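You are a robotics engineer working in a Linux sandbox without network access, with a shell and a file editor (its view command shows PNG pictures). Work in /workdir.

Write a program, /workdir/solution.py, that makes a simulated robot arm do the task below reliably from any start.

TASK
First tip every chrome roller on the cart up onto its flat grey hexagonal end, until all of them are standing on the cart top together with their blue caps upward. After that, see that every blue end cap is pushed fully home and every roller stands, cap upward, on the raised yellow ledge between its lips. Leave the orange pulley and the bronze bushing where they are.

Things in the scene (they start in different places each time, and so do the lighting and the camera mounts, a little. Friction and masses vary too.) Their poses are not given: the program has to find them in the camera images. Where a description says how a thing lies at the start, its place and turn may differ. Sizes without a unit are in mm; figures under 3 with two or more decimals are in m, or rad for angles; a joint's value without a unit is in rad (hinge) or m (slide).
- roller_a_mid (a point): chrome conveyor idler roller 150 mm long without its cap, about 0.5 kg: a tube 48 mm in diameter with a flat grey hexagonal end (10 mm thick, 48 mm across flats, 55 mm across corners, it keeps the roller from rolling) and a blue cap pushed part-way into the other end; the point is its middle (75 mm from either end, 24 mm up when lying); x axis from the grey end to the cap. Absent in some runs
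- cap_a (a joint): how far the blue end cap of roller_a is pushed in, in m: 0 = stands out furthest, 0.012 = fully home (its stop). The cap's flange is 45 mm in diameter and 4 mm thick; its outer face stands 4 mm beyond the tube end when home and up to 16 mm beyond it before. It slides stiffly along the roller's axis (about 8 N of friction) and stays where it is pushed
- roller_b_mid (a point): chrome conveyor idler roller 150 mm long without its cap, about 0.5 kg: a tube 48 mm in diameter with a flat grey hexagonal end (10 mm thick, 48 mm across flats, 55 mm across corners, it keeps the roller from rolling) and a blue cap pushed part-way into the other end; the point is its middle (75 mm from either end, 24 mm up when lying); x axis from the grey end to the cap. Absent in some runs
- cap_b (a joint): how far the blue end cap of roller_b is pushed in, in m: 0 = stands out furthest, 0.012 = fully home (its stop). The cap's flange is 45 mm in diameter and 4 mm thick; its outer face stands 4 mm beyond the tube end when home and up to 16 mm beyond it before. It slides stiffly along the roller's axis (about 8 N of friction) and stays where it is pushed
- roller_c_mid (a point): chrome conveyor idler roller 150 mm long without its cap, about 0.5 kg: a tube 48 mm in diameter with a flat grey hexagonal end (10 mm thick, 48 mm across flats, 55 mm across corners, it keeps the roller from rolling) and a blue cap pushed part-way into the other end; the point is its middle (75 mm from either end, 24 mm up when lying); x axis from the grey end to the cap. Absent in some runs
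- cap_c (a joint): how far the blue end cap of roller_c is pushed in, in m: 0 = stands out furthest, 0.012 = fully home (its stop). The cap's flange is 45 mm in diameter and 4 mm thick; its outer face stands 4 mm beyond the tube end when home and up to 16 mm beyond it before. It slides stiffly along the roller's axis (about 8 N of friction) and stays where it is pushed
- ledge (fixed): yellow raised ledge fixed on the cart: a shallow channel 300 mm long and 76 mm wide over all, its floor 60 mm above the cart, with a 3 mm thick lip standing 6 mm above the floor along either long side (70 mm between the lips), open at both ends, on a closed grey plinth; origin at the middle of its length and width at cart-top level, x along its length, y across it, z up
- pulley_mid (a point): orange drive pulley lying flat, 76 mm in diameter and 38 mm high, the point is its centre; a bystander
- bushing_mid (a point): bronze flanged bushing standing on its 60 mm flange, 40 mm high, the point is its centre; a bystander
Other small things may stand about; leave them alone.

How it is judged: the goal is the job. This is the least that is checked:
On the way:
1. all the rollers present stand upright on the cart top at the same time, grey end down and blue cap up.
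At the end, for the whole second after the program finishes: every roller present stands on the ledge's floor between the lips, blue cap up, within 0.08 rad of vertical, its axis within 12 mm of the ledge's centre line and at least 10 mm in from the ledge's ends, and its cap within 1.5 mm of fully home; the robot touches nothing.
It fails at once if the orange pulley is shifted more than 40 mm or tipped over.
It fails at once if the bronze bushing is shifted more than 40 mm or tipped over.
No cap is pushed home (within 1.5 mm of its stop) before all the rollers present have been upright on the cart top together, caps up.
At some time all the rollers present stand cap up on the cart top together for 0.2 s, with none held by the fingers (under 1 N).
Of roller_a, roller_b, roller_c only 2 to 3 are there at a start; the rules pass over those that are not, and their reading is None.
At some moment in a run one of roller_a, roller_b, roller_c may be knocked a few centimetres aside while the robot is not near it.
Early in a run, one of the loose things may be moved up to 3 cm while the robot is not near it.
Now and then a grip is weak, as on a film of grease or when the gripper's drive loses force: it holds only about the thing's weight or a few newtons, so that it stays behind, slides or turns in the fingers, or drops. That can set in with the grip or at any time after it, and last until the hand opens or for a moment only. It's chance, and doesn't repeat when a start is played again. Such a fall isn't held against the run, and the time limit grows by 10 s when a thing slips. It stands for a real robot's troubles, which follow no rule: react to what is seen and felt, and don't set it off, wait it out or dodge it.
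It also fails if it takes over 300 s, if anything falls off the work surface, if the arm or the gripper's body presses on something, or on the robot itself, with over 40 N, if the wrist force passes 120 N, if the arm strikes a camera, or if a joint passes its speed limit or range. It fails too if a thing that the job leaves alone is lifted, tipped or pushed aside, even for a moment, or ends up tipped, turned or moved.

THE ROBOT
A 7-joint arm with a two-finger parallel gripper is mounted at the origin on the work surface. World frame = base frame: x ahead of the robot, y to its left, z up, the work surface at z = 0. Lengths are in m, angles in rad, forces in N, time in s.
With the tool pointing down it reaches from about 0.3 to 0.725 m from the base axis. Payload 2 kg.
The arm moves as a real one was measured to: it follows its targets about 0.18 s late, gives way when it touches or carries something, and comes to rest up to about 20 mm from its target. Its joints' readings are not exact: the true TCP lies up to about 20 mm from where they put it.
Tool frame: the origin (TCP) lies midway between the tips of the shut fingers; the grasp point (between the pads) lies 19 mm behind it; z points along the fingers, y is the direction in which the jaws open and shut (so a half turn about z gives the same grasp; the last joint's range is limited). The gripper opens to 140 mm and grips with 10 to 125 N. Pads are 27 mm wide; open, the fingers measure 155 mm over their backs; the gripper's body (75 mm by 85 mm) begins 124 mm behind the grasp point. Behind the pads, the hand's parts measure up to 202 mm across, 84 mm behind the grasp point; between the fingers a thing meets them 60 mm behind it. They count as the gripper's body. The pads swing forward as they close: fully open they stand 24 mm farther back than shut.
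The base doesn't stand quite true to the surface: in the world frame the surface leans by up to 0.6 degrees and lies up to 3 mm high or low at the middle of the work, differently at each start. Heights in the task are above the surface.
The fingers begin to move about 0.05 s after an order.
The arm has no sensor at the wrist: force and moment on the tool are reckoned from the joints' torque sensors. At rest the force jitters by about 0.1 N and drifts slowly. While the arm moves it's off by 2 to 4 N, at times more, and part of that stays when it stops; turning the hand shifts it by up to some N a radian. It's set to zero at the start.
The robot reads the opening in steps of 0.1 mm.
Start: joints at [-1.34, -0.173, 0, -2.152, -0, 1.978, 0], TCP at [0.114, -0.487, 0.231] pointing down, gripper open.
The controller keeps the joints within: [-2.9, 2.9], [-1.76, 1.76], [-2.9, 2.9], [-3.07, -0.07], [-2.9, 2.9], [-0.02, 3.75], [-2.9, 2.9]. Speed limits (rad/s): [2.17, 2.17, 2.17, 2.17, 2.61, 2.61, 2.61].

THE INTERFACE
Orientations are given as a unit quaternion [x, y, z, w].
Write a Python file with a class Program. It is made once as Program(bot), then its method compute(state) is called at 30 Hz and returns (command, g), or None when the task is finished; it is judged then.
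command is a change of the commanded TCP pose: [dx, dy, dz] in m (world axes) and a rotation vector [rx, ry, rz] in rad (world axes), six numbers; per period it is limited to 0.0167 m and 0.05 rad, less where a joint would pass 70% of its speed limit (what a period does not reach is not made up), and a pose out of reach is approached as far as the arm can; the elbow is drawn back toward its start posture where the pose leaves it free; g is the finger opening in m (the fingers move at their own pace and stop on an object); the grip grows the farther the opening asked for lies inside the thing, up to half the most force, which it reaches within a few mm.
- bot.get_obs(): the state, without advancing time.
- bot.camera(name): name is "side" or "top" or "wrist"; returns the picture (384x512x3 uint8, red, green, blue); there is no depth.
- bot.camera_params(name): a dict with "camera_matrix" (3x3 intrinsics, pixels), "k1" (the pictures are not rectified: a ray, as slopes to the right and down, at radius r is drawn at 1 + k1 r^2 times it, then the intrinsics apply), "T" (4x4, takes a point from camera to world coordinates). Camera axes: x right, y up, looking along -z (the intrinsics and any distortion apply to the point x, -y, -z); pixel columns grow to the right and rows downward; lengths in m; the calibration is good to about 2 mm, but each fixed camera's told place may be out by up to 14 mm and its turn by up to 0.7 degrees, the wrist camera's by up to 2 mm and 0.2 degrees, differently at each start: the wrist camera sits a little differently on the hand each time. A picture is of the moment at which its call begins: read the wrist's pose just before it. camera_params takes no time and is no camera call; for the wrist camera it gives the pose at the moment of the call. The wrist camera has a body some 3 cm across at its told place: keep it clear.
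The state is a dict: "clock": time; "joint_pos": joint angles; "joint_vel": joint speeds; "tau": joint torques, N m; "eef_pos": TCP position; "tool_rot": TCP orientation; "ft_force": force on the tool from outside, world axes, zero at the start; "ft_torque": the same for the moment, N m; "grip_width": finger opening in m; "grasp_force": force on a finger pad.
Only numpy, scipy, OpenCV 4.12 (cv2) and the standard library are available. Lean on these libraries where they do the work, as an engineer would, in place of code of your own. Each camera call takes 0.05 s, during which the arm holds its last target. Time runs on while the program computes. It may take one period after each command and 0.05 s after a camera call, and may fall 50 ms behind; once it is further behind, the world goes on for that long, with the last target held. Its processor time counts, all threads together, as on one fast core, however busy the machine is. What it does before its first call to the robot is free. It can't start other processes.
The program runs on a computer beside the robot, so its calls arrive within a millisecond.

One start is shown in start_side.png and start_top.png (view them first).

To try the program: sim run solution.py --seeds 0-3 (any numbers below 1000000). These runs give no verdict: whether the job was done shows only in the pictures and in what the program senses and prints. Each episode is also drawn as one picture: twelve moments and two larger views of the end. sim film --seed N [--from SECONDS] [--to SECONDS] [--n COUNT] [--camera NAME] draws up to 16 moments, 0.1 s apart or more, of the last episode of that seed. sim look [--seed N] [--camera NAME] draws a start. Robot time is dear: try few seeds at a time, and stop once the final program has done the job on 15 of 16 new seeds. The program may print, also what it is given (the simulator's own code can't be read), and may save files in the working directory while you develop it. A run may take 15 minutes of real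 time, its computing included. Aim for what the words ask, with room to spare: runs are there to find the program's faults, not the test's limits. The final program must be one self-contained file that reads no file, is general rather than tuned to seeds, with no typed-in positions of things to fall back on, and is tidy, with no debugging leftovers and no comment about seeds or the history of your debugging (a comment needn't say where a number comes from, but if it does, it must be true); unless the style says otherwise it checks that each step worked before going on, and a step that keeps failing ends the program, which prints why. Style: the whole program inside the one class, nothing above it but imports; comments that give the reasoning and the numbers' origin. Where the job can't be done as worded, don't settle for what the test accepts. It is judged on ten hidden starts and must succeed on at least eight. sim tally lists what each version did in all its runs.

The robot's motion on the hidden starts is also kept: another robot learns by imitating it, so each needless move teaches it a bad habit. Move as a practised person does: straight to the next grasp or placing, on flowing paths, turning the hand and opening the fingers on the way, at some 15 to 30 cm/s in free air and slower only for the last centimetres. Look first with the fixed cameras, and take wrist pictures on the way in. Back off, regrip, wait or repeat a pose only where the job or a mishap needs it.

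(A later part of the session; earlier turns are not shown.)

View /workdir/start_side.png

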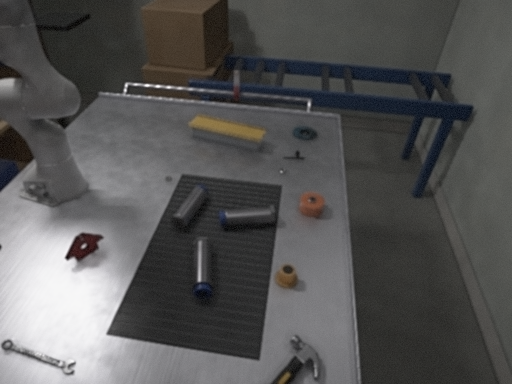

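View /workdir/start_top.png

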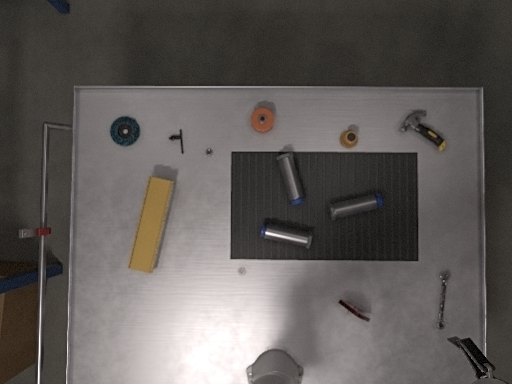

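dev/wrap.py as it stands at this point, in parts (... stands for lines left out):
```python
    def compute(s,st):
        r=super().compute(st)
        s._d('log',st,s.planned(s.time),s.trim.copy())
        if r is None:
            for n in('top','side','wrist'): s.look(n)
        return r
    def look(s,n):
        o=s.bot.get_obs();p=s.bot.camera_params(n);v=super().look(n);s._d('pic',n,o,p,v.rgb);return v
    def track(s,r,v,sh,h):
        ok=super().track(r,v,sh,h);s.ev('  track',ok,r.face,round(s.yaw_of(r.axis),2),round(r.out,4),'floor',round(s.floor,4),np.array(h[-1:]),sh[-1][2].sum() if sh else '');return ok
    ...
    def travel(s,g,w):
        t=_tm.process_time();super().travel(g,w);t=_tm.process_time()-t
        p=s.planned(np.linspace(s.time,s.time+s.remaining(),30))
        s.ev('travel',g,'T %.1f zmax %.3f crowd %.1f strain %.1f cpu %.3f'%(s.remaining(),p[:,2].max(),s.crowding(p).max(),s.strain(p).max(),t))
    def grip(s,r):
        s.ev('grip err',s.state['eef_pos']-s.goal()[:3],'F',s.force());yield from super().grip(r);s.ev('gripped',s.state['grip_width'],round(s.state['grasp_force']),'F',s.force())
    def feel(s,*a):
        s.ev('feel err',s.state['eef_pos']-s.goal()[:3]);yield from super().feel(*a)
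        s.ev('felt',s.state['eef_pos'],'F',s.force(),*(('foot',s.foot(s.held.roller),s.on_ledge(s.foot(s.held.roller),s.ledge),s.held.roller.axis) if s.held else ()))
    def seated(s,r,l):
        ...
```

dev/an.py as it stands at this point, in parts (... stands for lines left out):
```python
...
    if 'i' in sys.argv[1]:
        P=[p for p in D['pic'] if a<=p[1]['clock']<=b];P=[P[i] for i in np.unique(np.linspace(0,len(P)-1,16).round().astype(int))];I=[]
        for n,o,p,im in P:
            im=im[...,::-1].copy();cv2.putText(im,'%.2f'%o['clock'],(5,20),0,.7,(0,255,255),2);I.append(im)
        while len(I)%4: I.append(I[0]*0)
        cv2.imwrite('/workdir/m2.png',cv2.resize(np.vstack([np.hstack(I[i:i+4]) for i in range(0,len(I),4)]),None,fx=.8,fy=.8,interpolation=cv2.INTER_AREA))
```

```bash
cd /workdir; python3 - <<'E'
import sys;sys.path.insert(0,'dev')
from ed import F
f=F()
f.between("    def pose_cost","    def standing_spots",'''    def plan_tip(self, roller):
        """The cheapest way to stand a roller up: its cost in s, (yaw, tilt, along), last pose."""
        def backed_off(poses, way):
            return poses + np.c_[np.broadcast_to(way, (len(poses), 3)), np.zeros((len(poses), 2))]

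        def path(*legs):
            return np.vstack([np.linspace(a, b, steps + 1)[1:] for a, b, steps in legs])

        start = self.planned(self.time)
        yaws = self.yaw_of(roller.axis) + np.pi * np.arange(-2, 3)
        options = np.array([(yaw, sign * lean, along)
                            for yaw, sign in zip(yaws, (1, -1, 1, -1, 1)) if abs(yaw) < 3.8
                            for lean in np.radians([12, 20, 28, 36, 44])
                            for along in (0, 0.025, -0.02)])
        _, tilts, alongs = options.T
        grasps = np.array([self.lying_grasp(roller, *option) for option in options])
        before = backed_off(grasps, 0.7 * self.way_out(grasps))
        times = self.duration(grasps - start)
        joints, strain = self.rehearse(self.state["joint_pos"],
                                       path((start, before, 14), (before, grasps, 3)), times + 0.5)
        # Better to grip at the balance point, and with the camera where it can watch the cap.
        costs = (times + strain + self.crowding(grasps, roller) + self.crowding(before, roller)
                 + 60 * np.abs(alongs) + 0.8 * (tilts > 0) - 0.8 * np.abs(tilts))

        spots, spot_costs = self.standing_spots(roller)
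        turns = np.radians(np.arange(-120, 121, 20))
        i, j, turn = (a.ravel() for a in np.meshgrid(np.argsort(costs)[:6], range(len(spots)), turns))
        stands = np.c_[spots[j], self.floor + self.HALF + alongs[i], grasps[i, 3] + turn,
                       tilts[i] - np.sign(tilts[i]) * np.pi / 2]
        stands[:, :3] += 0.011 * self.frames(stands)[..., 2]
        lifted = backed_off(grasps[i], 0.08 * self.UP)
        after = backed_off(stands, 0.7 * self.way_out(stands))
        times = self.duration(stands - lifted)
        _, strain = self.rehearse(
            joints[i], path((grasps[i], lifted, 3), (lifted, stands, 12), (stands, after, 4)),
            times + 1.5)
        costs = (costs[i] + spot_costs[j] + times + strain + 0.2 * np.abs(stands[:, 3])
                 + self.crowding(stands, roller) + self.crowding(after, roller))
        best = costs.argmin()
        return costs[best], options[i[best]], stands[best]

''')
f.between("    def strain(self","    # ------",'''    def rehearse(self, joints, paths, times):
        """Predict the joints along paths (step, path, pose); give the last ones and each cost.

        The controller was seen to take the smallest joint step that gives the pose, while it
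        draws joints 2, 3 and 5 slowly back. With the wrist near the base, that can swing the elbow
        right round, so the whole path matters and not only its end.
        """
        joints = np.broadcast_to(joints, (paths.shape[1], 7))
        period = times[:, None] / len(paths)
        # Comfortable ranges; the cost reaches 1 at `slack` beyond them, short of any real limit.
        low = np.array([-2.0, -1.0, -0.7, -2.75, -1.9, 0.8, -2.4])
        high = np.array([2.0, 1.2, 0.7, -1.25, 1.9, 3.1, 2.4])
        slack = np.array([0.2, 0.2, 0.25, 0.12, 0.25, 0.2, 0.13])
        worst = way = 0
        for poses, frames in zip(paths, self.frames(paths)):
            tool, jacobian = self.kinematics(joints)
            turn = 0.5 * np.cross(tool[:, :3, :3], frames, axis=1).sum(2)
            error = np.c_[poses[:, :3] - tool[:, :3, 3], turn]
            pull = period * [0, 0.3, 0.6, 0, 0.6, 0, 0] * (self.start_joints - joints)
            error -= np.einsum("nij,nj->ni", jacobian, pull)
            square = jacobian @ jacobian.transpose(0, 2, 1) + 3e-4 * np.eye(6)
            step = pull + (jacobian * np.linalg.solve(square, error[..., None])).sum(1)
            joints = joints + step
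            excess = np.maximum(np.maximum(joints - high, low - joints), 0) / slack
            haste = np.maximum(np.abs(step) / period / self.JOINT_SPEED - 1, 0) / 0.5
            worst = np.maximum(worst, (excess ** 2 + haste ** 2).sum(1))
            way = way + np.linalg.norm(step, axis=1)
        return joints, worst + 0.3 * way

    @staticmethod
    def kinematics(joints):
        """TCP poses and Jacobians for rows of joint angles: a Franka Panda with this gripper."""
        links = [(0, 0.333, 0), (0, 0, -1), (0, 0.316, 1), (0.0825, 0, 1), (-0.0825, 0.384, -1),
                 (0, 0, 1), (0.088, 0.351, 1)]  # modified DH: a, d, sine of the twist
        pose, chain = np.eye(4), []
        for (a, d, twist), angle in zip(links, joints.T):
            straight = 1 - abs(twist)
            link = np.array([[1, 0, 0, a], [0, straight, -twist, -d * twist],
                             [0, twist, straight, d * straight], [0, 0, 0, 1]])
            turn = np.tile(np.eye(4), (len(joints), 1, 1))
            turn[:, 0, 0] = turn[:, 1, 1] = np.cos(angle)
            turn[:, 1, 0], turn[:, 0, 1] = np.sin(angle), -np.sin(angle)
            pose = pose @ link @ turn
            chain.append(pose)
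        chain = np.stack(chain, -1)
        axes, levers = chain[:, :3, 2], pose[:, :3, 3:] - chain[:, :3, 3]
        return pose, np.concatenate([np.cross(axes, levers, axis=1), axes], 1)

    def travel(self, goal, way_in):
        """Set off for a pose by the cheapest clear route that arrives from goal + way_in."""
        start, before = self.goal(), goal + np.r_[way_in, 0, 0]
        aside = np.cross(self.UP, (before - start)[:3])
        aside /= max(np.linalg.norm(aside), 0.1)
        # A route may rise, and at half way be off to one side or have the hand upright.
        routes, costs = [], []
        for rise, swerve, righting in itertools.product(
                (0, 0.03, 0.06, 0.1, 0.14, 0.19), (0, 0.05, -0.05, 0.11, -0.11),
                {0, -round((start[4] + goal[4]) / 2, 1)}):
            height = min(start[2], before[2]) + rise
            up, down = (np.r_[0, 0, max(height - end[2], 0), 0, 0] for end in (start, before))
            across, bend = before + down - start - up, np.r_[swerve * aside, 0, righting]
            strokes = list(self.strokes)
            if up.any():
                strokes.append((self.time, self.duration(up), up))
            self.chain(strokes, across, self.duration(np.hypot(across, 2 * bend)))
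            begin, length, _ = strokes[-1]
            strokes += [(begin, length / 2, bend), (begin + length / 2, length / 2, -bend)]
            self.chain(strokes, goal - before - down, 1.15 * self.duration(goal - before - down))
            routes.append(strokes)
            # A load is kept low, where a fall does least harm.
            costs.append((8 if self.held else 2) * rise + 3 * abs(swerve) + 0.3 * abs(righting))
        times = np.array([max(b + n for b, n, _ in route) - self.time for route in routes])
        paths = np.stack([self.planned(self.time + np.linspace(0, time, 31)[1:], route)
                          for time, route in zip(times, routes)], 1)
        crowding = self.crowding(paths.reshape(-1, 5)).reshape(30, -1)
        _, strain = self.rehearse(self.state["joint_pos"], paths, times)
        self.strokes = routes[np.argmin(times + costs + strain + crowding.max(0) + 3 * crowding.mean(0))]

''')
f.rep("    OPEN = ","    JOINT_SPEED = 0.6 * np.repeat([2.17, 2.61], [4, 3])  # the controller drops what passes 70%\n    OPEN = ")
f.rep("        self.home = self.origin.copy()\n","        self.home, self.start_joints = self.origin.copy(), np.array(self.state[\"joint_pos\"])\n")
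f.rep("self.strokes, self.time = [], 0.0","self.strokes, self.time, self.pace = [], 0.0, 1.0")
f.rep('''        # After a pause for thought the plan slips a little, so that the arm need not jump.
        step = min(state["clock"] - self.state["clock"], 0.07)''','''        # The plan waits for the arm after a pause for a picture and where a joint is at its speed.
        step = min(state["clock"] - self.state["clock"], 0.06) * self.pace''')
f.rep('''        limit = np.repeat([0.06, 0.3], 3)
        self.trim = np.clip(self.trim, -limit, limit)
''','')
f.between("        share = 1 / max","    def tick",'''        jacobian = self.kinematics(np.array([self.state["joint_pos"]])
                                   + self.LAG * np.array(self.state["joint_vel"]))[1][0]
        speeds = 30 * np.abs(np.linalg.pinv(jacobian, 0.01) @ np.r_[move, turn])
        self.pace = 1 / max(1, np.linalg.norm(move) / 0.016, np.linalg.norm(turn) / 0.048,
                            *(speeds / self.JOINT_SPEED))
        move, turn = self.pace * move, self.pace * turn
        self.sent = position + move, Rotation.from_rotvec(turn) * rotation
        return np.r_[move, turn]

''')
f.rep('''        def there():
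            error = (self.state["eef_pos"] + self.tool() @ point - goal) @ self.tool()
            return np.linalg.norm(error * [0.7, 1, 0.6]) < tolerance

        yield from self.finish(0)
        yield from self.pause(1.5, there)
''','''        def error():
            offset = (self.state["eef_pos"] + self.tool() @ point - goal) @ self.tool()
            return np.linalg.norm(offset * [0.7, 1, 0.6])

        yield from self.finish(0)
        yield from self.pause(2, lambda: error() < tolerance)
        if error() > 3 * tolerance:
            raise self.Mishap("the hand did not reach its goal")
''')
f.rep('0.044 < self.state["grip_width"] < 0.052','0.043 < self.state["grip_width"] < 0.05')
f.rep('''            if self.edge_on(view, roller.face, roller.axis) > 0.1 and self.in_sight(self.foot(roller)):''','''            ray = view.eye - roller.face
            overhead = abs(ray @ np.cross(self.UP, roller.axis)) < 0.35 * ray[2]
            if overhead and self.edge_on(view, roller.face, roller.axis) > 0.1:''')
f.rep("        roller.out = np.clip(x[3], self.CAP_HOME, self.CAP_OUT)","        if not self.upright(roller):  # from above, the stem is hidden\n            roller.out = np.clip(x[3], self.CAP_HOME, self.CAP_OUT)")
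f.save()
f=F('dev/wrap.py')
f.rep("s.strain(p).max(),t))","s.rehearse(s.state['joint_pos'],p[:,None],np.array([s.remaining()]))[1][0],t),'\\n      q pred',s.rehearse(s.state['joint_pos'],p[:,None],np.array([s.remaining()]))[0][0].round(2))")
f.rep("s._d('pic',n,o,p,v.rgb)","fn=f'/workdir/data/im/{s._key}_{len(s._pics)}.npy';s._pics.append(0);np.save(fn,v.rgb);s._d('pic',n,o,p,fn)")
f.rep("s.ev('feel err',s.state['eef_pos']-s.goal()[:3])","s.ev('feel err',s.state['eef_pos']-s.goal()[:3],'q',s.state['joint_pos'].round(2))")
f.rep("        if r is None:","        if s._n>4: r=None\n        if r is None:")
f.s+='''    _n=0
    def recover(s):
        s._n+=1;s.ev('RECOVER');yield from super().recover()
'''
f.save()
f=F('dev/an.py');f.rep("im=im[...,::-1]","im=np.load(im)[...,::-1]");f.save()
E
mkdir -p data/im; df -h . | tail -1; time dev/go.sh 2; python3 dev/an.py epi 2
```

```text
/dev/vda        252G  2.2G   79G   3% /
seed 2: stopped at 300.01 s: out of time (300.01 s)
   {'wrist_N': 23.48, 'joint_speed': 0.61}
    7.8 s: the hand met nothing on the way down; trying again
    17.5 s: the hand met nothing on the way down; trying again
seed 2 drawn, picture: /workdir/pics/film_19_2.png
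1 run
0.15 travel [ 0.5594 -0.3183  0.0137 -1.1868 -0.3491] T 2.7 zmax 0.229 crowd 0.0 strain 0.7 cpu 0.021 
      q pred [-0.72  0.38  0.26 -2.15 -0.75  2.67  1.35]
1.55   track True [ 0.5155 -0.2517  0.0298] 1.95 0.0128 floor 0.0058 [] 16
1.73   track True [ 0.5222 -0.2507  0.0214] 1.95 0.0122 floor -0.0026 [] 16
1.92   track True [ 0.5243 -0.2502  0.019 ] 1.95 0.0122 floor -0.005 [] 16
2.10   track True [ 0.5201 -0.2484  0.0291] 1.95 0.0128 floor 0.0051 [0.035] 16
2.28   track True [ 0.5207 -0.2475  0.0289] 1.94 0.0132 floor 0.0049 [0.0301] 16
2.47   track True [ 0.5207 -0.2465  0.0293] 1.94 0.0134 floor 0.0053 [0.0319] 16
2.65   track True [ 0.5204 -0.2456  0.0294] 1.94 0.0135 floor 0.0054 [0.0303] 16
2.83   track True [ 0.5198 -0.2447  0.0299] 1.94 0.0137 floor 0.0059 [0.0294] 16
3.18 grip err [-0.0016  0.0032 -0.0005] F [ 1.2423 -1.128   0.4126]
3.48 gripped 0.045126 64 F [ 1.827  -1.6047 -2.59  ]
3.68 travel [ 0.5344 -0.3067  0.0932 -2.234   1.2217] T 2.6 zmax 0.104 crowd 0.0 strain 0.8 cpu 0.029 
      q pred [-1.3   0.78  0.33 -1.66  0.88  1.72  0.75]
4.15   held [-0.0816  0.     -0.0516] [-0.9405 -0.     -0.3397] (array([-0.0816, -0.0006, -0.0515]), array([-0.9351, -0.    , -0.3544]), np.int64(16))
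4.63   held [-0.0816  0.     -0.0516] [-0.9405 -0.     -0.3397] (array([-0.0819, -0.0006, -0.0521]), array([-0.937 ,  0.    , -0.3492]), np.int64(16))
5.15   held [-0.0816  0.     -0.0516] [-0.9405 -0.     -0.3397] (array([-0.0819, -0.0002, -0.0534]), array([-0.9372,  0.    , -0.3487]), np.int64(16))
5.67   held [-0.0816  0.     -0.0516] [-0.9405 -0.     -0.3397] (array([-0.0817, -0.0004, -0.0513]), array([-0.9404,  0.    , -0.34  ]), np.int64(16))
6.08   held [-0.0816  0.     -0.0516] [-0.9405 -0.     -0.3397] (array([-0.1181,  0.0882, -0.0928]), array([-0.732 , -0.    ,  0.6814]), np.int64(16))
6.40 feel err [ 0.0009 -0.0002 -0.002 ] q [-1.29  0.79  0.31 -1.66  0.89  1.72  0.76]
7.77 RECOVER
9.07 stock unseen 0 [ 0.4954 -0.357   0.1719  1.    ] [ 0.5322 -0.0639  0.024   0.    ] [0.5898 0.2184 0.024  0.    ]
9.13 travel [ 0.4862 -0.1468  0.0137 -2.0769 -0.3491] T 2.5 zmax 0.144 crowd 0.0 strain 0.9 cpu 0.021 
      q pred [-0.41  0.28  0.29 -2.21 -0.53  2.26  2.34]
9.13   track False [ 0.5322 -0.0639  0.024 ] 1.06 0.016 floor 0.0059 [] 
9.32   track False [ 0.5322 -0.0639  0.024 ] 1.06 0.016 floor 0.0059 [] 
9.50   track False [ 0.5322 -0.0639  0.024 ] 1.06 0.016 floor 0.0059 [] 
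9.68   track False [ 0.5322 -0.0639  0.024 ] 1.06 0.016 floor 0.0059 [] 
9.87   track False [ 0.5322 -0.0639  0.024 ] 1.06 0.016 floor 0.0059 [] 
10.08   track True [ 0.5198 -0.0727  0.018 ] 1.08 0.016 floor -0.006 [0.0179] 16
10.30   track True [ 0.522  -0.0668  0.0066] 1.05 0.0147 floor -0.0174 [-0.007] 16
10.52   track True [ 0.521  -0.0683 -0.001 ] 0.99 0.0109 floor -0.025 [-0.0034] 16
10.73   track True [ 0.5204 -0.0743 -0.0037] 1.03 0.0084 floor -0.0277 [-0.025] 16
10.95   track True [ 0.5209 -0.0812 -0.0002] 1.08 0.0089 floor -0.0242 [0.0073] 16
11.17   track True [ 0.5232 -0.0867  0.0093] 1.03 0.0096 floor -0.0147 [0.0248] 16
11.35   track True [ 0.5264 -0.0853  0.0239] 1.03 0.0109 floor -0.0001 [0.0273] 16
11.53   track True [ 0.5279 -0.0837  0.0265] 1.05 0.0124 floor 0.0025 [0.0279] 16
11.72   track True [ 0.5284 -0.0827  0.0272] 1.05 0.0131 floor 0.0032 [0.0265] 16
13.27 grip err [ 0.003  -0.0014  0.0017] F [-1.1359 -2.0402 -0.004 ]
13.57 gripped 0.044435999999999996 64 F [-1.2255 -1.7404 -2.1433]
13.77 travel [ 0.4931 -0.1045  0.0991 -2.0769  1.2217] T 2.2 zmax 0.108 crowd 0.0 strain 1.0 cpu 0.026 
      q pred [-0.79  0.43 -0.05 -2.2   1.12  1.7   0.48]
14.23   held [-0.0827  0.     -0.0386] [-0.939   0.     -0.3439] (array([-0.0845,  0.0012, -0.045 ]), array([-0.935 , -0.    , -0.3547]), np.int64(16))
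14.75   held [-0.0827  0.     -0.0386] [-0.939   0.     -0.3439] (array([-0.0846,  0.0011, -0.0457]), array([-0.932 ,  0.    , -0.3625]), np.int64(16))
15.27   held [-0.0827  0.     -0.0386] [-0.939   0.     -0.3439] (array([-0.0845,  0.0009, -0.0449]), array([-0.9291,  0.    , -0.3698]), np.int64(16))
15.75   held [-0.0827  0.     -0.0386] [-0.939   0.     -0.3439] (array([-0.1245,  0.0527, -0.0382]), array([-0.9781,  0.    , -0.2082]), np.int64(16))
15.83   held [-0.0827  0.     -0.0386] [-0.939   0.     -0.3439] (array([-0.0877,  0.0372, -0.1399]), array([-0.6843,  0.    ,  0.7292]), np.int64(16))
16.15 feel err [-0.0026  0.0002 -0.0067] q [-0.73  0.44 -0.12 -2.19  1.14  1.69  0.47]
17.52 RECOVER
18.82 stock unseen 0 [ 0.5308 -0.3257  0.1486  1.    ] [ 0.4722 -0.1428  0.1692  1.    ] [0.5898 0.2184 0.024  0.    ]
18.85 travel [0.5396 0.138  0.0137 1.0123 0.3491] T 4.9 zmax 0.190 crowd 0.1 strain 1.1 cpu 0.023 
      q pred [ 0.16  0.52  0.23 -1.79 -0.35  1.99 -0.44]
20.68   track False [0.5898 0.2184 0.024 ] 1.01 0.016 floor 0.0032 [] 
20.90   track False [0.5898 0.2184 0.024 ] 1.01 0.016 floor 0.0032 [] 
21.12   track False [0.5898 0.2184 0.024 ] 1.01 0.016 floor 0.0032 [] 
21.33   track False [0.5898 0.2184 0.024 ] 1.01 0.016 floor 0.0032 [] 
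21.55   track False [0.5898 0.2184 0.024 ] 1.01 0.016 floor 0.0032 [] 
21.77   track False [0.5898 0.2184 0.024 ] 1.01 0.016 floor 0.0032 [] 
22.28   track False [0.5898 0.2184 0.024 ] 1.01 0.016 floor 0.0032 [] 
22.47   track False [0.5898 0.2184 0.024 ] 1.01 0.016 floor 0.0032 [] 
22.65   track False [0.5898 0.2184 0.024 ] 1.01 0.016 floor 0.0032 [] 
22.83   track False [0.5898 0.2184 0.024 ] 1.01 0.016 floor 0.0032 [] 
23.02   track True [0.5942 0.2043 0.0278] 0.98 0.0148 floor 0.0038 [0.0282] 11
23.20   track True [0.5942 0.2047 0.0278] 0.98 0.0149 floor 0.0038 [0.0288] 14
23.38   track True [0.5939 0.2051 0.0271] 0.98 0.0148 floor 0.0031 [0.0278] 16
23.57   track True [0.5932 0.2057 0.0278] 0.98 0.0146 floor 0.0038 [0.0291] 16
23.75   track True [0.5925 0.2065 0.029 ] 1.01 0.0143 floor 0.005 [0.0288] 12
23.93   track False [0.5925 0.2065 0.029 ] 1.01 0.0143 floor 0.005 [0.0288] 12
24.78 grip err [-0.0008 -0.0041 -0.0039] F [-1.6619 -0.6912  0.1029]
25.08 gripped 0.044711999999999995 65 F [-0.6262  0.1569 -3.2295]
25.28 travel [ 0.5368  0.2404  0.0964  2.0595 -1.2217] T 2.6 zmax 0.106 crowd 0.0 strain 1.0 cpu 0.025 
      q pred [-0.41  0.91  0.43 -1.47  0.66  1.57 -2.34]
25.75   held [ 0.082 -0.    -0.042] [ 0.9407  0.     -0.3391] 
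26.23   held [ 0.082 -0.    -0.042] [ 0.9407  0.     -0.3391] 
26.78   held [ 0.082 -0.    -0.042] [ 0.9407  0.     -0.3391] 
27.30   held [ 0.082 -0.    -0.042] [ 0.9407  0.     -0.3391] 
27.75   held [ 0.082 -0.    -0.042] [ 0.9407  0.     -0.3391] 
28.07 feel err [ 0.0015  0.0015 -0.0083] q [-0.37  0.91  0.4  -1.46  0.66  1.58 -2.35]
29.03 felt [0.5335 0.2421 0.0722] F [-1.3795 -1.3211  0.6319] foot [ 0.5382  0.2335 -0.001 ] [ 0.0884 -0.1699] [ 0.0119 -0.0241  0.9996]
29.60   track False [0.5406 0.2294 0.1634] 0.0 0.0143 floor 0.005 [] 
29.90 stock unseen 0 [ 0.5308 -0.3257  0.1486  1.    ] [ 0.5037 -0.1097  0.1692  1.    ] [0.5406 0.2294 0.1634 1.    ]
29.90 travel [ 0.5406  0.2294  0.1814 -0.2084  0.    ] T 4.0 zmax 0.231 crowd 0.0 strain 2.1 cpu 0.022 
      q pred [ 0.23  0.12  0.18 -1.93 -0.03  2.05  0.63]
29.90   track False [0.5406 0.2294 0.1634] 0.0 0.0143 floor 0.005 [] 
30.08   track False [0.5406 0.2294 0.1634] 0.0 0.0143 floor 0.005 [] 
30.27   track False [0.5406 0.2294 0.1634] 0.0 0.0143 floor 0.005 [] 
30.45   track False [0.5406 0.2294 0.1634] 0.0 0.0143 floor 0.005 [] 
30.67   track False [0.5406 0.2294 0.1634] 0.0 0.0143 floor 0.005 [] 
30.88   track False [0.5406 0.2294 0.1634] 0.0 0.0143 floor 0.005 [] 
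31.10   track True [0.5335 0.2394 0.1602] 0.0 0.0143 floor 0.005 [] 16
31.32   track True [0.5294 0.2509 0.1526] 0.0 0.0143 floor 0.005 [] 16
31.53   track True [0.5331 0.2486 0.1525] 0.0 0.0143 floor 0.005 [] 16
31.75   track True [0.5384 0.2446 0.156 ] 0.0 0.0143 floor 0.005 [] 16
32.00   track True [0.5425 0.24   0.1626] 0.0 0.0143 floor 0.005 [] 16
32.25   track True [0.5445 0.2382 0.1665] 0.0 0.0143 floor 0.005 [] 16
32.50   track True [0.546  0.238  0.1677] 0.0 0.0143 floor 0.005 [] 16
32.72   track True [0.5473 0.2377 0.1667] 0.0 0.0143 floor 0.005 [] 16
32.93   track True [0.5482 0.2367 0.1657] 0.0 0.0143 floor 0.005 [] 16
33.12   track True [0.5486 0.2358 0.1646] 0.0 0.0143 floor 0.005 [] 16
33.30   track True [0.5489 0.2351 0.1637] 0.0 0.0143 floor 0.005 [] 16
33.48   track True [0.5492 0.2347 0.1633] 0.0 0.0143 floor 0.005 [] 16
33.67   track True [0.5492 0.2345 0.1631] 0.0 0.0143 floor 0.005 [] 16
33.85   track True [0.5493 0.2341 0.1634] 0.0 0.0143 floor 0.005 [] 16
34.03   track True [0.5493 0.234  0.164 ] 0.0 0.0143 floor 0.005 [] 16
34.22   track True [0.5495 0.2338 0.1647] 0.0 0.0143 floor 0.005 [] 16
34.40   track True [0.5496 0.2338 0.1651] 0.0 0.0143 floor 0.005 [] 16
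35.48 feel err [-0.0038 -0.0014 -0.0035] q [ 0.25  0.14  0.16 -1.91 -0.03  2.05  0.65]
36.95 felt [0.553  0.2347 0.1612] F [-2.5311 -1.6221 19.078 ]
38.68 grip err [-0.0042 -0.001  -0.0036] F [-0.2309  1.2688 -0.2144]
38.98 gripped 0.045953999999999995 64 F [1.0895 1.0416 0.7535]
39.35   held [ 0.0001  0.     -0.0481] [-0.0071  0.     -1.    ] 
39.35 travel [ 0.5499  0.4047  0.1821 -0.2084  0.0071] T 1.6 zmax 0.200 crowd 0.5 strain 1.0 cpu 0.012 
      q pred [ 0.55  0.43  0.11 -1.48 -0.04  1.91  0.87]
39.70   held [ 0.0001  0.     -0.0481] [-0.0071  0.     -1.    ] 
39.70   ledge 1 [ 0.4919  0.4055  0.0076 -0.2131]
40.05   held [ 0.0001  0.     -0.0481] [-0.0071  0.     -1.    ] 
40.05   ledge 2 [ 0.4957  0.4083  0.0028 -0.2166]
40.40   held [ 0.0001  0.     -0.0481] [-0.0071  0.     -1.    ] 
40.40   ledge 3 [ 0.4956  0.4101  0.0007 -0.221 ]
40.75   held [ 0.0001  0.     -0.0481] [-0.0071  0.     -1.    ] 
40.75   ledge 4 [ 0.4966  0.4094  0.0035 -0.2191]
40.93   held [ 0.0001  0.     -0.0481] [-0.0071  0.     -1.    ] 
40.93   ledge 5 [ 0.4981  0.408   0.0065 -0.2225]
41.12   held [ 0.0001  0.     -0.0481] [-0.0071  0.     -1.    ] 
41.12   ledge 6 [ 0.4981  0.4081  0.0064 -0.2217]
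41.30   held [ 0.0001  0.     -0.0481] [-0.0071  0.     -1.    ] 
41.30   ledge 7 [ 0.498   0.408   0.0057 -0.2223]
41.48   held [ 0.0001  0.     -0.0481] [-0.0071  0.     -1.    ] 
41.48   ledge 8 [ 0.498   0.408   0.0055 -0.2229]
41.67   held [ 0.0001  0.     -0.0481] [-0.0071  0.     -1.    ] 
41.67   ledge 9 [ 0.498   0.4079  0.0057 -0.2238]
41.85   held [ 0.0001  0.     -0.0481] [-0.0071  0.     -1.    ] 
41.85   ledge 10 [ 0.498   0.4079  0.0063 -0.2231]
42.03   held [ 0.0001  0.     -0.0481] [-0.0071  0.     -1.    ] 
42.03   ledge 11 [ 0.498   0.4078  0.0071 -0.2228]
42.22   held [ 0.0001  0.     -0.0481] [-0.0071  0.     -1.    ] 
42.22   ledge 12 [ 0.4979  0.4078  0.008  -0.2215]
42.40   held [ 0.0001  0.     -0.0481] [-0.0071  0.     -1.    ] 
42.40   ledge 13 [ 0.4979  0.4077  0.0069 -0.2235]
42.58   held [ 0.0001  0.     -0.0481] [-0.0071  0.     -1.    ] 
42.58   ledge 14 [ 0.4979  0.4075  0.0071 -0.2248]
42.77   held [ 0.0001  0.     -0.0481] [-0.0071  0.     -1.    ] 
42.77   ledge 15 [ 0.4979  0.4076  0.0071 -0.2234]
42.95   held [ 0.0001  0.     -0.0481] [-0.0071  0.     -1.    ] 
42.95   ledge 16 [ 0.4979  0.4076  0.0074 -0.2232]
43.13   held [ 0.0001  0.     -0.0481] [-0.0071  0.     -1.    ] 
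43.13   ledge 17 [ 0.4979  0.4076  0.0069 -0.2238]
43.32   held [ 0.0001  0.     -0.0481] [-0.0071  0.     -1.    ] 
43.32   ledge 18 [ 0.4979  0.4076  0.0073 -0.2226]
43.50   held [ 0.0001  0.     -0.0481] [-0.0071  0.     -1.    ] 
43.50   ledge 19 [ 0.4979  0.4077  0.0071 -0.2231]
43.68   held [ 0.0001  0.     -0.0481] [-0.0071  0.     -1.    ] 
43.68   ledge 20 [ 0.4979  0.4077  0.0068 -0.2222]
43.87   held [ 0.0001  0.     -0.0481] [-0.0071  0.     -1.    ] 
43.87   ledge 21 [ 0.4979  0.4077  0.0066 -0.2225]
44.05   held [ 0.0001  0.     -0.0481] [-0.0071  0.     -1.    ] 
44.05   ledge 22 [ 0.4979  0.4076  0.007  -0.2252]
44.23   held [ 0.0001  0.     -0.0481] [-0.0071  0.     -1.    ] 
44.23   ledge 23 [ 0.4979  0.4076  0.0069 -0.2245]
44.42   held [ 0.0001  0.     -0.0481] [-0.0071  0.     -1.    ] 
44.42   ledge 24 [ 0.4979  0.4076  0.007  -0.2249]
44.60   held [ 0.0001  0.     -0.0481] [-0.0071  0.     -1.    ] 
44.60   ledge 25 [ 0.4979  0.4077  0.0071 -0.2244]
44.78   held [ 0.0001  0.     -0.0481] [-0.0071  0.     -1.    ] 
44.78   ledge 26 [ 0.4979  0.4077  0.0074 -0.2243]
44.97   held [ 0.0001  0.     -0.0481] [-0.0071  0.     -1.    ] 
44.97   ledge 27 [ 0.4979  0.4077  0.0072 -0.2234]
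45.15   held [ 0.0001  0.     -0.0481] [-0.0071  0.     -1.    ] 
45.15   ledge 28 [ 0.4979  0.4077  0.007  -0.2243]
45.33   held [ 0.0001  0.     -0.0481] [-0.0071  0.     -1.    ] 
45.33   ledge 29 [ 0.4979  0.4078  0.0065 -0.2216]
45.52   held [ 0.0001  0.     -0.0481] [-0.0071  0.     -1.    ] 
45.52   ledge 30 [ 0.4979  0.4077  0.0068 -0.223 ]
45.70   held [ 0.0001  0.     -0.0481] [-0.0071  0.     -1.    ] 
45.70   ledge 31 [ 0.4979  0.4078  0.0065 -0.2235]
45.88   held [ 0.0001  0.     -0.0481] [-0.0071  0.     -1.    ] 
45.88   ledge 32 [ 0.4979  0.4077  0.0065 -0.2234]
46.07   held [ 0.0001  0.     -0.0481] [-0.0071  0.     -1.    ] 
46.07   ledge 33 [ 0.4979  0.4078  0.0063 -0.2239]
46.25   held [ 0.0001  0.     -0.0481] [-0.0071  0.     -1.    ] 
46.25   ledge 34 [ 0.4979  0.4078  0.0065 -0.2232]
46.43   held [ 0.0001  0.     -0.0481] [-0.0071  0.     -1.    ] 
46.43   ledge 35 [ 0.4979  0.4077  0.0065 -0.2238]
46.62   held [ 0.0001  0.     -0.0481] [-0.0071  0.     -1.    ] 
46.62   ledge 36 [ 0.4979  0.4077  0.0067 -0.2236]
46.80   held [ 0.0001  0.     -0.0481] [-0.0071  0.     -1.    ] 
46.80   ledge 37 [ 0.4979  0.4077  0.0069 -0.2232]
46.98   held [ 0.0001  0.     -0.0481] [-0.0071  0.     -1.    ] 
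46.98   ledge 38 [ 0.4979  0.4077  0.007  -0.2226]
47.17   held [ 0.0001  0.     -0.0481] [-0.0071  0.     -1.    ] 
47.17   ledge 39 [ 0.4979  0.4077  0.0072 -0.2234]
47.35   held [ 0.0001  0.     -0.0481] [-0.0071  0.     -1.    ] 
47.35   ledge 40 [ 0.4979  0.4077  0.007  -0.2233]
47.53   held [ 0.0001  0.     -0.0481] [-0.0071  0.     -1.    ] 
47.53   ledge 41 [ 0.4979  0.4077  0.0068 -0.2229]
47.72   held [ 0.0001  0.     -0.0481] [-0.0071  0.     -1.    ] 
47.72   ledge 42 [ 0.4979  0.4077  0.0067 -0.2231]
47.90   held [ 0.0001  0.     -0.0481] [-0.0071  0.     -1.    ] 
47.90   ledge 43 [ 0.4979  0.4077  0.0066 -0.2237]
48.08   held [ 0.0001  0.     -0.0481] [-0.0071  0.     -1.    ] 
48.08   ledge 44 [ 0.4979  0.4078  0.0065 -0.2228]
48.27   held [ 0.0001  0.     -0.0481] [-0.0071  0.     -1.    ] 
48.27   ledge 45 [ 0.4979  0.4077  0.0064 -0.2229]
48.45   held [ 0.0001  0.     -0.0481] [-0.0071  0.     -1.    ] 
48.45   ledge 46 [ 0.4979  0.4078  0.0063 -0.2228]
48.63   held [ 0.0001  0.     -0.0481] [-0.0071  0.     -1.    ] 
< truncated lines 214-2708 >
...216]
277.43   held [ 0.0001  0.     -0.0481] [-0.0071  0.     -1.    ] 
277.43   ledge 1295 [ 0.4963  0.408   0.0072 -0.2216]
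277.62   held [ 0.0001  0.     -0.0481] [-0.0071  0.     -1.    ] 
277.62   ledge 1296 [ 0.4963  0.408   0.0071 -0.2215]
277.80   held [ 0.0001  0.     -0.0481] [-0.0071  0.     -1.    ] 
277.80   ledge 1297 [ 0.4963  0.4081  0.0069 -0.2217]
277.98   held [ 0.0001  0.     -0.0481] [-0.0071  0.     -1.    ] 
277.98   ledge 1298 [ 0.4963  0.4081  0.0069 -0.2217]
278.17   held [ 0.0001  0.     -0.0481] [-0.0071  0.     -1.    ] 
278.17   ledge 1299 [ 0.4963  0.4081  0.0071 -0.222 ]
278.35   held [ 0.0001  0.     -0.0481] [-0.0071  0.     -1.    ] 
278.35   ledge 1300 [ 0.4963  0.4081  0.0071 -0.2217]
278.53   held [ 0.0001  0.     -0.0481] [-0.0071  0.     -1.    ] 
278.53   ledge 1301 [ 0.4963  0.408   0.0072 -0.2216]
278.72   held [ 0.0001  0.     -0.0481] [-0.0071  0.     -1.    ] 
278.72   ledge 1302 [ 0.4963  0.4081  0.0072 -0.2216]
278.90   held [ 0.0001  0.     -0.0481] [-0.0071  0.     -1.    ] 
278.90   ledge 1303 [ 0.4963  0.408   0.0072 -0.2216]
279.08   held [ 0.0001  0.     -0.0481] [-0.0071  0.     -1.    ] 
279.08   ledge 1304 [ 0.4963  0.4081  0.0071 -0.2217]
279.27   held [ 0.0001  0.     -0.0481] [-0.0071  0.     -1.    ] 
279.27   ledge 1305 [ 0.4963  0.4081  0.0071 -0.2212]
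279.45   held [ 0.0001  0.     -0.0481] [-0.0071  0.     -1.    ] 
279.45   ledge 1306 [ 0.4963  0.408   0.0074 -0.2219]
279.63   held [ 0.0001  0.     -0.0481] [-0.0071  0.     -1.    ] 
279.63   ledge 1307 [ 0.4963  0.4081  0.0071 -0.2214]
279.82   held [ 0.0001  0.     -0.0481] [-0.0071  0.     -1.    ] 
279.82   ledge 1308 [ 0.4963  0.4081  0.0073 -0.2215]
280.00   held [ 0.0001  0.     -0.0481] [-0.0071  0.     -1.    ] 
280.00   ledge 1309 [ 0.4963  0.4081  0.0069 -0.2218]
280.18   held [ 0.0001  0.     -0.0481] [-0.0071  0.     -1.    ] 
280.18   ledge 1310 [ 0.4963  0.4081  0.0069 -0.2217]
280.37   held [ 0.0001  0.     -0.0481] [-0.0071  0.     -1.    ] 
280.37   ledge 1311 [ 0.4963  0.4081  0.007  -0.2219]
280.55   held [ 0.0001  0.     -0.0481] [-0.0071  0.     -1.    ] 
280.55   ledge 1312 [ 0.4963  0.408   0.007  -0.2217]
280.73   held [ 0.0001  0.     -0.0481] [-0.0071  0.     -1.    ] 
280.73   ledge 1313 [ 0.4963  0.4081  0.007  -0.2216]
280.92   held [ 0.0001  0.     -0.0481] [-0.0071  0.     -1.    ] 
280.92   ledge 1314 [ 0.4963  0.4081  0.007  -0.2216]
281.10   held [ 0.0001  0.     -0.0481] [-0.0071  0.     -1.    ] 
281.10   ledge 1315 [ 0.4963  0.4081  0.0069 -0.2213]
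281.28   held [ 0.0001  0.     -0.0481] [-0.0071  0.     -1.    ] 
281.28   ledge 1316 [ 0.4963  0.4081  0.0069 -0.2213]
281.47   held [ 0.0001  0.     -0.0481] [-0.0071  0.     -1.    ] 
281.47   ledge 1317 [ 0.4963  0.4081  0.0072 -0.2216]
281.65   held [ 0.0001  0.     -0.0481] [-0.0071  0.     -1.    ] 
281.65   ledge 1318 [ 0.4963  0.4081  0.0069 -0.2216]
281.83   held [ 0.0001  0.     -0.0481] [-0.0071  0.     -1.    ] 
281.83   ledge 1319 [ 0.4963  0.4081  0.0069 -0.222 ]
282.02   held [ 0.0001  0.     -0.0481] [-0.0071  0.     -1.    ] 
282.02   ledge 1320 [ 0.4963  0.4081  0.0071 -0.2217]
282.20   held [ 0.0001  0.     -0.0481] [-0.0071  0.     -1.    ] 
282.20   ledge 1321 [ 0.4963  0.408   0.0073 -0.2224]
282.38   held [ 0.0001  0.     -0.0481] [-0.0071  0.     -1.    ] 
282.38   ledge 1322 [ 0.4963  0.408   0.0073 -0.2218]
282.57   held [ 0.0001  0.     -0.0481] [-0.0071  0.     -1.    ] 
282.57   ledge 1323 [ 0.4963  0.4081  0.0067 -0.2218]
282.75   held [ 0.0001  0.     -0.0481] [-0.0071  0.     -1.    ] 
282.75   ledge 1324 [ 0.4963  0.4081  0.0066 -0.2227]
282.93   held [ 0.0001  0.     -0.0481] [-0.0071  0.     -1.    ] 
282.93   ledge 1325 [ 0.4963  0.4081  0.0067 -0.2234]
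283.12   held [ 0.0001  0.     -0.0481] [-0.0071  0.     -1.    ] 
283.12   ledge 1326 [ 0.4963  0.4081  0.0065 -0.2233]
283.30   held [ 0.0001  0.     -0.0481] [-0.0071  0.     -1.    ] 
283.30   ledge 1327 [ 0.4963  0.4081  0.0067 -0.2225]
283.48   held [ 0.0001  0.     -0.0481] [-0.0071  0.     -1.    ] 
283.48   ledge 1328 [ 0.4963  0.4081  0.0067 -0.2222]
283.67   held [ 0.0001  0.     -0.0481] [-0.0071  0.     -1.    ] 
283.67   ledge 1329 [ 0.4963  0.4081  0.0065 -0.2218]
283.85   held [ 0.0001  0.     -0.0481] [-0.0071  0.     -1.    ] 
283.85   ledge 1330 [ 0.4963  0.4081  0.0065 -0.2219]
284.03   held [ 0.0001  0.     -0.0481] [-0.0071  0.     -1.    ] 
284.03   ledge 1331 [ 0.4963  0.4082  0.0064 -0.2214]
284.22   held [ 0.0001  0.     -0.0481] [-0.0071  0.     -1.    ] 
284.22   ledge 1332 [ 0.4963  0.4082  0.0063 -0.2217]
284.40   held [ 0.0001  0.     -0.0481] [-0.0071  0.     -1.    ] 
284.40   ledge 1333 [ 0.4963  0.4082  0.0062 -0.2219]
284.58   held [ 0.0001  0.     -0.0481] [-0.0071  0.     -1.    ] 
284.58   ledge 1334 [ 0.4963  0.4082  0.0064 -0.2216]
284.77   held [ 0.0001  0.     -0.0481] [-0.0071  0.     -1.    ] 
284.77   ledge 1335 [ 0.4963  0.4081  0.0066 -0.2217]
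284.95   held [ 0.0001  0.     -0.0481] [-0.0071  0.     -1.    ] 
284.95   ledge 1336 [ 0.4963  0.4081  0.0068 -0.2218]
285.13   held [ 0.0001  0.     -0.0481] [-0.0071  0.     -1.    ] 
285.13   ledge 1337 [ 0.4962  0.4081  0.007  -0.2219]
285.32   held [ 0.0001  0.     -0.0481] [-0.0071  0.     -1.    ] 
285.32   ledge 1338 [ 0.4963  0.4081  0.0068 -0.222 ]
285.50   held [ 0.0001  0.     -0.0481] [-0.0071  0.     -1.    ] 
285.50   ledge 1339 [ 0.4962  0.4081  0.007  -0.2222]
285.68   held [ 0.0001  0.     -0.0481] [-0.0071  0.     -1.    ] 
285.68   ledge 1340 [ 0.4962  0.4081  0.0069 -0.222 ]
285.87   held [ 0.0001  0.     -0.0481] [-0.0071  0.     -1.    ] 
285.87   ledge 1341 [ 0.4962  0.4081  0.0068 -0.222 ]
286.05   held [ 0.0001  0.     -0.0481] [-0.0071  0.     -1.    ] 
286.05   ledge 1342 [ 0.4963  0.4081  0.0066 -0.2216]
286.23   held [ 0.0001  0.     -0.0481] [-0.0071  0.     -1.    ] 
286.23   ledge 1343 [ 0.4962  0.4081  0.0068 -0.2219]
286.42   held [ 0.0001  0.     -0.0481] [-0.0071  0.     -1.    ] 
286.42   ledge 1344 [ 0.4963  0.4082  0.0065 -0.2213]
286.60   held [ 0.0001  0.     -0.0481] [-0.0071  0.     -1.    ] 
286.60   ledge 1345 [ 0.4963  0.4082  0.0066 -0.2213]
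286.78   held [ 0.0001  0.     -0.0481] [-0.0071  0.     -1.    ] 
286.78   ledge 1346 [ 0.4962  0.4081  0.0069 -0.2218]
286.97   held [ 0.0001  0.     -0.0481] [-0.0071  0.     -1.    ] 
286.97   ledge 1347 [ 0.4962  0.4081  0.0069 -0.2218]
287.15   held [ 0.0001  0.     -0.0481] [-0.0071  0.     -1.    ] 
287.15   ledge 1348 [ 0.4962  0.4081  0.0066 -0.2218]
287.33   held [ 0.0001  0.     -0.0481] [-0.0071  0.     -1.    ] 
287.33   ledge 1349 [ 0.4962  0.4081  0.0067 -0.2218]
287.52   held [ 0.0001  0.     -0.0481] [-0.0071  0.     -1.    ] 
287.52   ledge 1350 [ 0.4962  0.4081  0.0066 -0.2216]
287.70   held [ 0.0001  0.     -0.0481] [-0.0071  0.     -1.    ] 
287.70   ledge 1351 [ 0.4962  0.4081  0.0067 -0.222 ]
287.88   held [ 0.0001  0.     -0.0481] [-0.0071  0.     -1.    ] 
287.88   ledge 1352 [ 0.4962  0.4081  0.0067 -0.2218]
288.07   held [ 0.0001  0.     -0.0481] [-0.0071  0.     -1.    ] 
288.07   ledge 1353 [ 0.4962  0.4082  0.0067 -0.2214]
288.25   held [ 0.0001  0.     -0.0481] [-0.0071  0.     -1.    ] 
288.25   ledge 1354 [ 0.4962  0.4081  0.0066 -0.2219]
288.43   held [ 0.0001  0.     -0.0481] [-0.0071  0.     -1.    ] 
288.43   ledge 1355 [ 0.4962  0.4081  0.0066 -0.2215]
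288.62   held [ 0.0001  0.     -0.0481] [-0.0071  0.     -1.    ] 
288.62   ledge 1356 [ 0.4962  0.4081  0.0064 -0.2217]
288.80   held [ 0.0001  0.     -0.0481] [-0.0071  0.     -1.    ] 
288.80   ledge 1357 [ 0.4962  0.4081  0.0065 -0.2218]
288.98   held [ 0.0001  0.     -0.0481] [-0.0071  0.     -1.    ] 
288.98   ledge 1358 [ 0.4962  0.4081  0.0066 -0.2219]
289.17   held [ 0.0001  0.     -0.0481] [-0.0071  0.     -1.    ] 
289.17   ledge 1359 [ 0.4962  0.4081  0.0066 -0.2222]
289.35   held [ 0.0001  0.     -0.0481] [-0.0071  0.     -1.    ] 
289.35   ledge 1360 [ 0.4962  0.4081  0.0067 -0.222 ]
289.53   held [ 0.0001  0.     -0.0481] [-0.0071  0.     -1.    ] 
289.53   ledge 1361 [ 0.4962  0.4081  0.0066 -0.2218]
289.72   held [ 0.0001  0.     -0.0481] [-0.0071  0.     -1.    ] 
289.72   ledge 1362 [ 0.4962  0.4081  0.0066 -0.2217]
289.90   held [ 0.0001  0.     -0.0481] [-0.0071  0.     -1.    ] 
289.90   ledge 1363 [ 0.4962  0.4081  0.0068 -0.2223]
290.08   held [ 0.0001  0.     -0.0481] [-0.0071  0.     -1.    ] 
290.08   ledge 1364 [ 0.4962  0.4081  0.0066 -0.222 ]
290.27   held [ 0.0001  0.     -0.0481] [-0.0071  0.     -1.    ] 
290.27   ledge 1365 [ 0.4962  0.4081  0.0066 -0.2221]
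290.45   held [ 0.0001  0.     -0.0481] [-0.0071  0.     -1.    ] 
290.45   ledge 1366 [ 0.4962  0.4081  0.0067 -0.222 ]
290.63   held [ 0.0001  0.     -0.0481] [-0.0071  0.     -1.    ] 
290.63   ledge 1367 [ 0.4962  0.4081  0.0066 -0.2219]
290.82   held [ 0.0001  0.     -0.0481] [-0.0071  0.     -1.    ] 
290.82   ledge 1368 [ 0.4962  0.4081  0.0066 -0.2222]
291.00   held [ 0.0001  0.     -0.0481] [-0.0071  0.     -1.    ] 
291.00   ledge 1369 [ 0.4962  0.4081  0.0066 -0.2222]
291.18   held [ 0.0001  0.     -0.0481] [-0.0071  0.     -1.    ] 
291.18   ledge 1370 [ 0.4962  0.4081  0.0066 -0.2219]
291.37   held [ 0.0001  0.     -0.0481] [-0.0071  0.     -1.    ] 
291.37   ledge 1371 [ 0.4962  0.4081  0.0066 -0.2221]
291.55   held [ 0.0001  0.     -0.0481] [-0.0071  0.     -1.    ] 
291.55   ledge 1372 [ 0.4962  0.4081  0.0067 -0.2224]
291.73   held [ 0.0001  0.     -0.0481] [-0.0071  0.     -1.    ] 
291.73   ledge 1373 [ 0.4962  0.4081  0.0067 -0.2221]
291.92   held [ 0.0001  0.     -0.0481] [-0.0071  0.     -1.    ] 
291.92   ledge 1374 [ 0.4962  0.4081  0.0067 -0.222 ]
292.10   held [ 0.0001  0.     -0.0481] [-0.0071  0.     -1.    ] 
292.10   ledge 1375 [ 0.4962  0.4081  0.0066 -0.2224]
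292.28   held [ 0.0001  0.     -0.0481] [-0.0071  0.     -1.    ] 
292.28   ledge 1376 [ 0.4962  0.4082  0.0066 -0.222 ]
292.47   held [ 0.0001  0.     -0.0481] [-0.0071  0.     -1.    ] 
292.47   ledge 1377 [ 0.4962  0.4082  0.0064 -0.2218]
292.65   held [ 0.0001  0.     -0.0481] [-0.0071  0.     -1.    ] 
292.65   ledge 1378 [ 0.4962  0.4081  0.0065 -0.2221]
292.83   held [ 0.0001  0.     -0.0481] [-0.0071  0.     -1.    ] 
292.83   ledge 1379 [ 0.4962  0.4081  0.0065 -0.2222]
293.02   held [ 0.0001  0.     -0.0481] [-0.0071  0.     -1.    ] 
293.02   ledge 1380 [ 0.4962  0.4081  0.0065 -0.2221]
293.20   held [ 0.0001  0.     -0.0481] [-0.0071  0.     -1.    ] 
293.20   ledge 1381 [ 0.4962  0.4081  0.0066 -0.2219]
293.38   held [ 0.0001  0.     -0.0481] [-0.0071  0.     -1.    ] 
293.38   ledge 1382 [ 0.4962  0.4081  0.0067 -0.2223]
293.57   held [ 0.0001  0.     -0.0481] [-0.0071  0.     -1.    ] 
293.57   ledge 1383 [ 0.4962  0.4081  0.0069 -0.2228]
293.75   held [ 0.0001  0.     -0.0481] [-0.0071  0.     -1.    ] 
293.75   ledge 1384 [ 0.4962  0.4081  0.0067 -0.2223]
293.93   held [ 0.0001  0.     -0.0481] [-0.0071  0.     -1.    ] 
293.93   ledge 1385 [ 0.4962  0.4081  0.0067 -0.2227]
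294.12   held [ 0.0001  0.     -0.0481] [-0.0071  0.     -1.    ] 
294.12   ledge 1386 [ 0.4962  0.4081  0.0065 -0.2223]
294.30   held [ 0.0001  0.     -0.0481] [-0.0071  0.     -1.    ] 
294.30   ledge 1387 [ 0.4962  0.4081  0.0065 -0.2223]
294.48   held [ 0.0001  0.     -0.0481] [-0.0071  0.     -1.    ] 
294.48   ledge 1388 [ 0.4962  0.4081  0.0066 -0.2224]
294.67   held [ 0.0001  0.     -0.0481] [-0.0071  0.     -1.    ] 
294.67   ledge 1389 [ 0.4962  0.4082  0.0064 -0.222 ]
294.85   held [ 0.0001  0.     -0.0481] [-0.0071  0.     -1.    ] 
294.85   ledge 1390 [ 0.4962  0.4081  0.0066 -0.2221]
295.03   held [ 0.0001  0.     -0.0481] [-0.0071  0.     -1.    ] 
295.03   ledge 1391 [ 0.4962  0.4082  0.0067 -0.2221]
295.22   held [ 0.0001  0.     -0.0481] [-0.0071  0.     -1.    ] 
295.22   ledge 1392 [ 0.4962  0.4081  0.0066 -0.2223]
295.40   held [ 0.0001  0.     -0.0481] [-0.0071  0.     -1.    ] 
295.40   ledge 1393 [ 0.4962  0.4081  0.0068 -0.2228]
295.58   held [ 0.0001  0.     -0.0481] [-0.0071  0.     -1.    ] 
295.58   ledge 1394 [ 0.4962  0.4081  0.0069 -0.2229]
295.77   held [ 0.0001  0.     -0.0481] [-0.0071  0.     -1.    ] 
295.77   ledge 1395 [ 0.4962  0.4081  0.0068 -0.2225]
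295.95   held [ 0.0001  0.     -0.0481] [-0.0071  0.     -1.    ] 
295.95   ledge 1396 [ 0.4962  0.4081  0.0067 -0.2222]
296.13   held [ 0.0001  0.     -0.0481] [-0.0071  0.     -1.    ] 
296.13   ledge 1397 [ 0.4962  0.4081  0.0066 -0.2225]
296.32   held [ 0.0001  0.     -0.0481] [-0.0071  0.     -1.    ] 
296.32   ledge 1398 [ 0.4962  0.4081  0.0065 -0.2227]
296.50   held [ 0.0001  0.     -0.0481] [-0.0071  0.     -1.    ] 
296.50   ledge 1399 [ 0.4962  0.4082  0.0064 -0.2224]
296.68   held [ 0.0001  0.     -0.0481] [-0.0071  0.     -1.    ] 
296.68   ledge 1400 [ 0.4962  0.4082  0.0064 -0.2223]
296.87   held [ 0.0001  0.     -0.0481] [-0.0071  0.     -1.    ] 
296.87   ledge 1401 [ 0.4962  0.4081  0.0065 -0.2224]
297.05   held [ 0.0001  0.     -0.0481] [-0.0071  0.     -1.    ] 
297.05   ledge 1402 [ 0.4962  0.4081  0.0065 -0.2223]
297.23   held [ 0.0001  0.     -0.0481] [-0.0071  0.     -1.    ] 
297.23   ledge 1403 [ 0.4962  0.4081  0.0064 -0.2222]
297.42   held [ 0.0001  0.     -0.0481] [-0.0071  0.     -1.    ] 
297.42   ledge 1404 [ 0.4962  0.4082  0.0066 -0.2222]
297.60   held [ 0.0001  0.     -0.0481] [-0.0071  0.     -1.    ] 
297.60   ledge 1405 [ 0.4962  0.4082  0.0064 -0.2223]
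297.78   held [ 0.0001  0.     -0.0481] [-0.0071  0.     -1.    ] 
297.78   ledge 1406 [ 0.4962  0.4081  0.0064 -0.2226]
297.97   held [ 0.0001  0.     -0.0481] [-0.0071  0.     -1.    ] 
297.97   ledge 1407 [ 0.4962  0.4082  0.0063 -0.222 ]
298.15   held [ 0.0001  0.     -0.0481] [-0.0071  0.     -1.    ] 
298.15   ledge 1408 [ 0.4962  0.4082  0.0065 -0.2225]
298.33   held [ 0.0001  0.     -0.0481] [-0.0071  0.     -1.    ] 
298.33   ledge 1409 [ 0.4962  0.4082  0.0062 -0.2222]
298.52   held [ 0.0001  0.     -0.0481] [-0.0071  0.     -1.    ] 
298.52   ledge 1410 [ 0.4962  0.4082  0.0064 -0.2222]
298.70   held [ 0.0001  0.     -0.0481] [-0.0071  0.     -1.    ] 
298.70   ledge 1411 [ 0.4962  0.4082  0.0063 -0.2225]
298.88   held [ 0.0001  0.     -0.0481] [-0.0071  0.     -1.    ] 
298.88   ledge 1412 [ 0.4962  0.4081  0.0065 -0.2231]
299.07   held [ 0.0001  0.     -0.0481] [-0.0071  0.     -1.    ] 
299.07   ledge 1413 [ 0.4962  0.4081  0.0064 -0.2231]
299.25   held [ 0.0001  0.     -0.0481] [-0.0071  0.     -1.    ] 
299.25   ledge 1414 [ 0.4962  0.4082  0.0064 -0.2227]
299.43   held [ 0.0001  0.     -0.0481] [-0.0071  0.     -1.    ] 
299.43   ledge 1415 [ 0.4962  0.4081  0.0065 -0.223 ]
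299.62   held [ 0.0001  0.     -0.0481] [-0.0071  0.     -1.    ] 
299.62   ledge 1416 [ 0.4962  0.4081  0.0064 -0.2231]
299.80   held [ 0.0001  0.     -0.0481] [-0.0071  0.     -1.    ] 
299.80   ledge 1417 [ 0.4962  0.4081  0.0066 -0.223 ]
299.98   held [ 0.0001  0.     -0.0481] [-0.0071  0.     -1.    ] 

real	9m51.997s
user	0m0.054s
sys	0m0.006s
```

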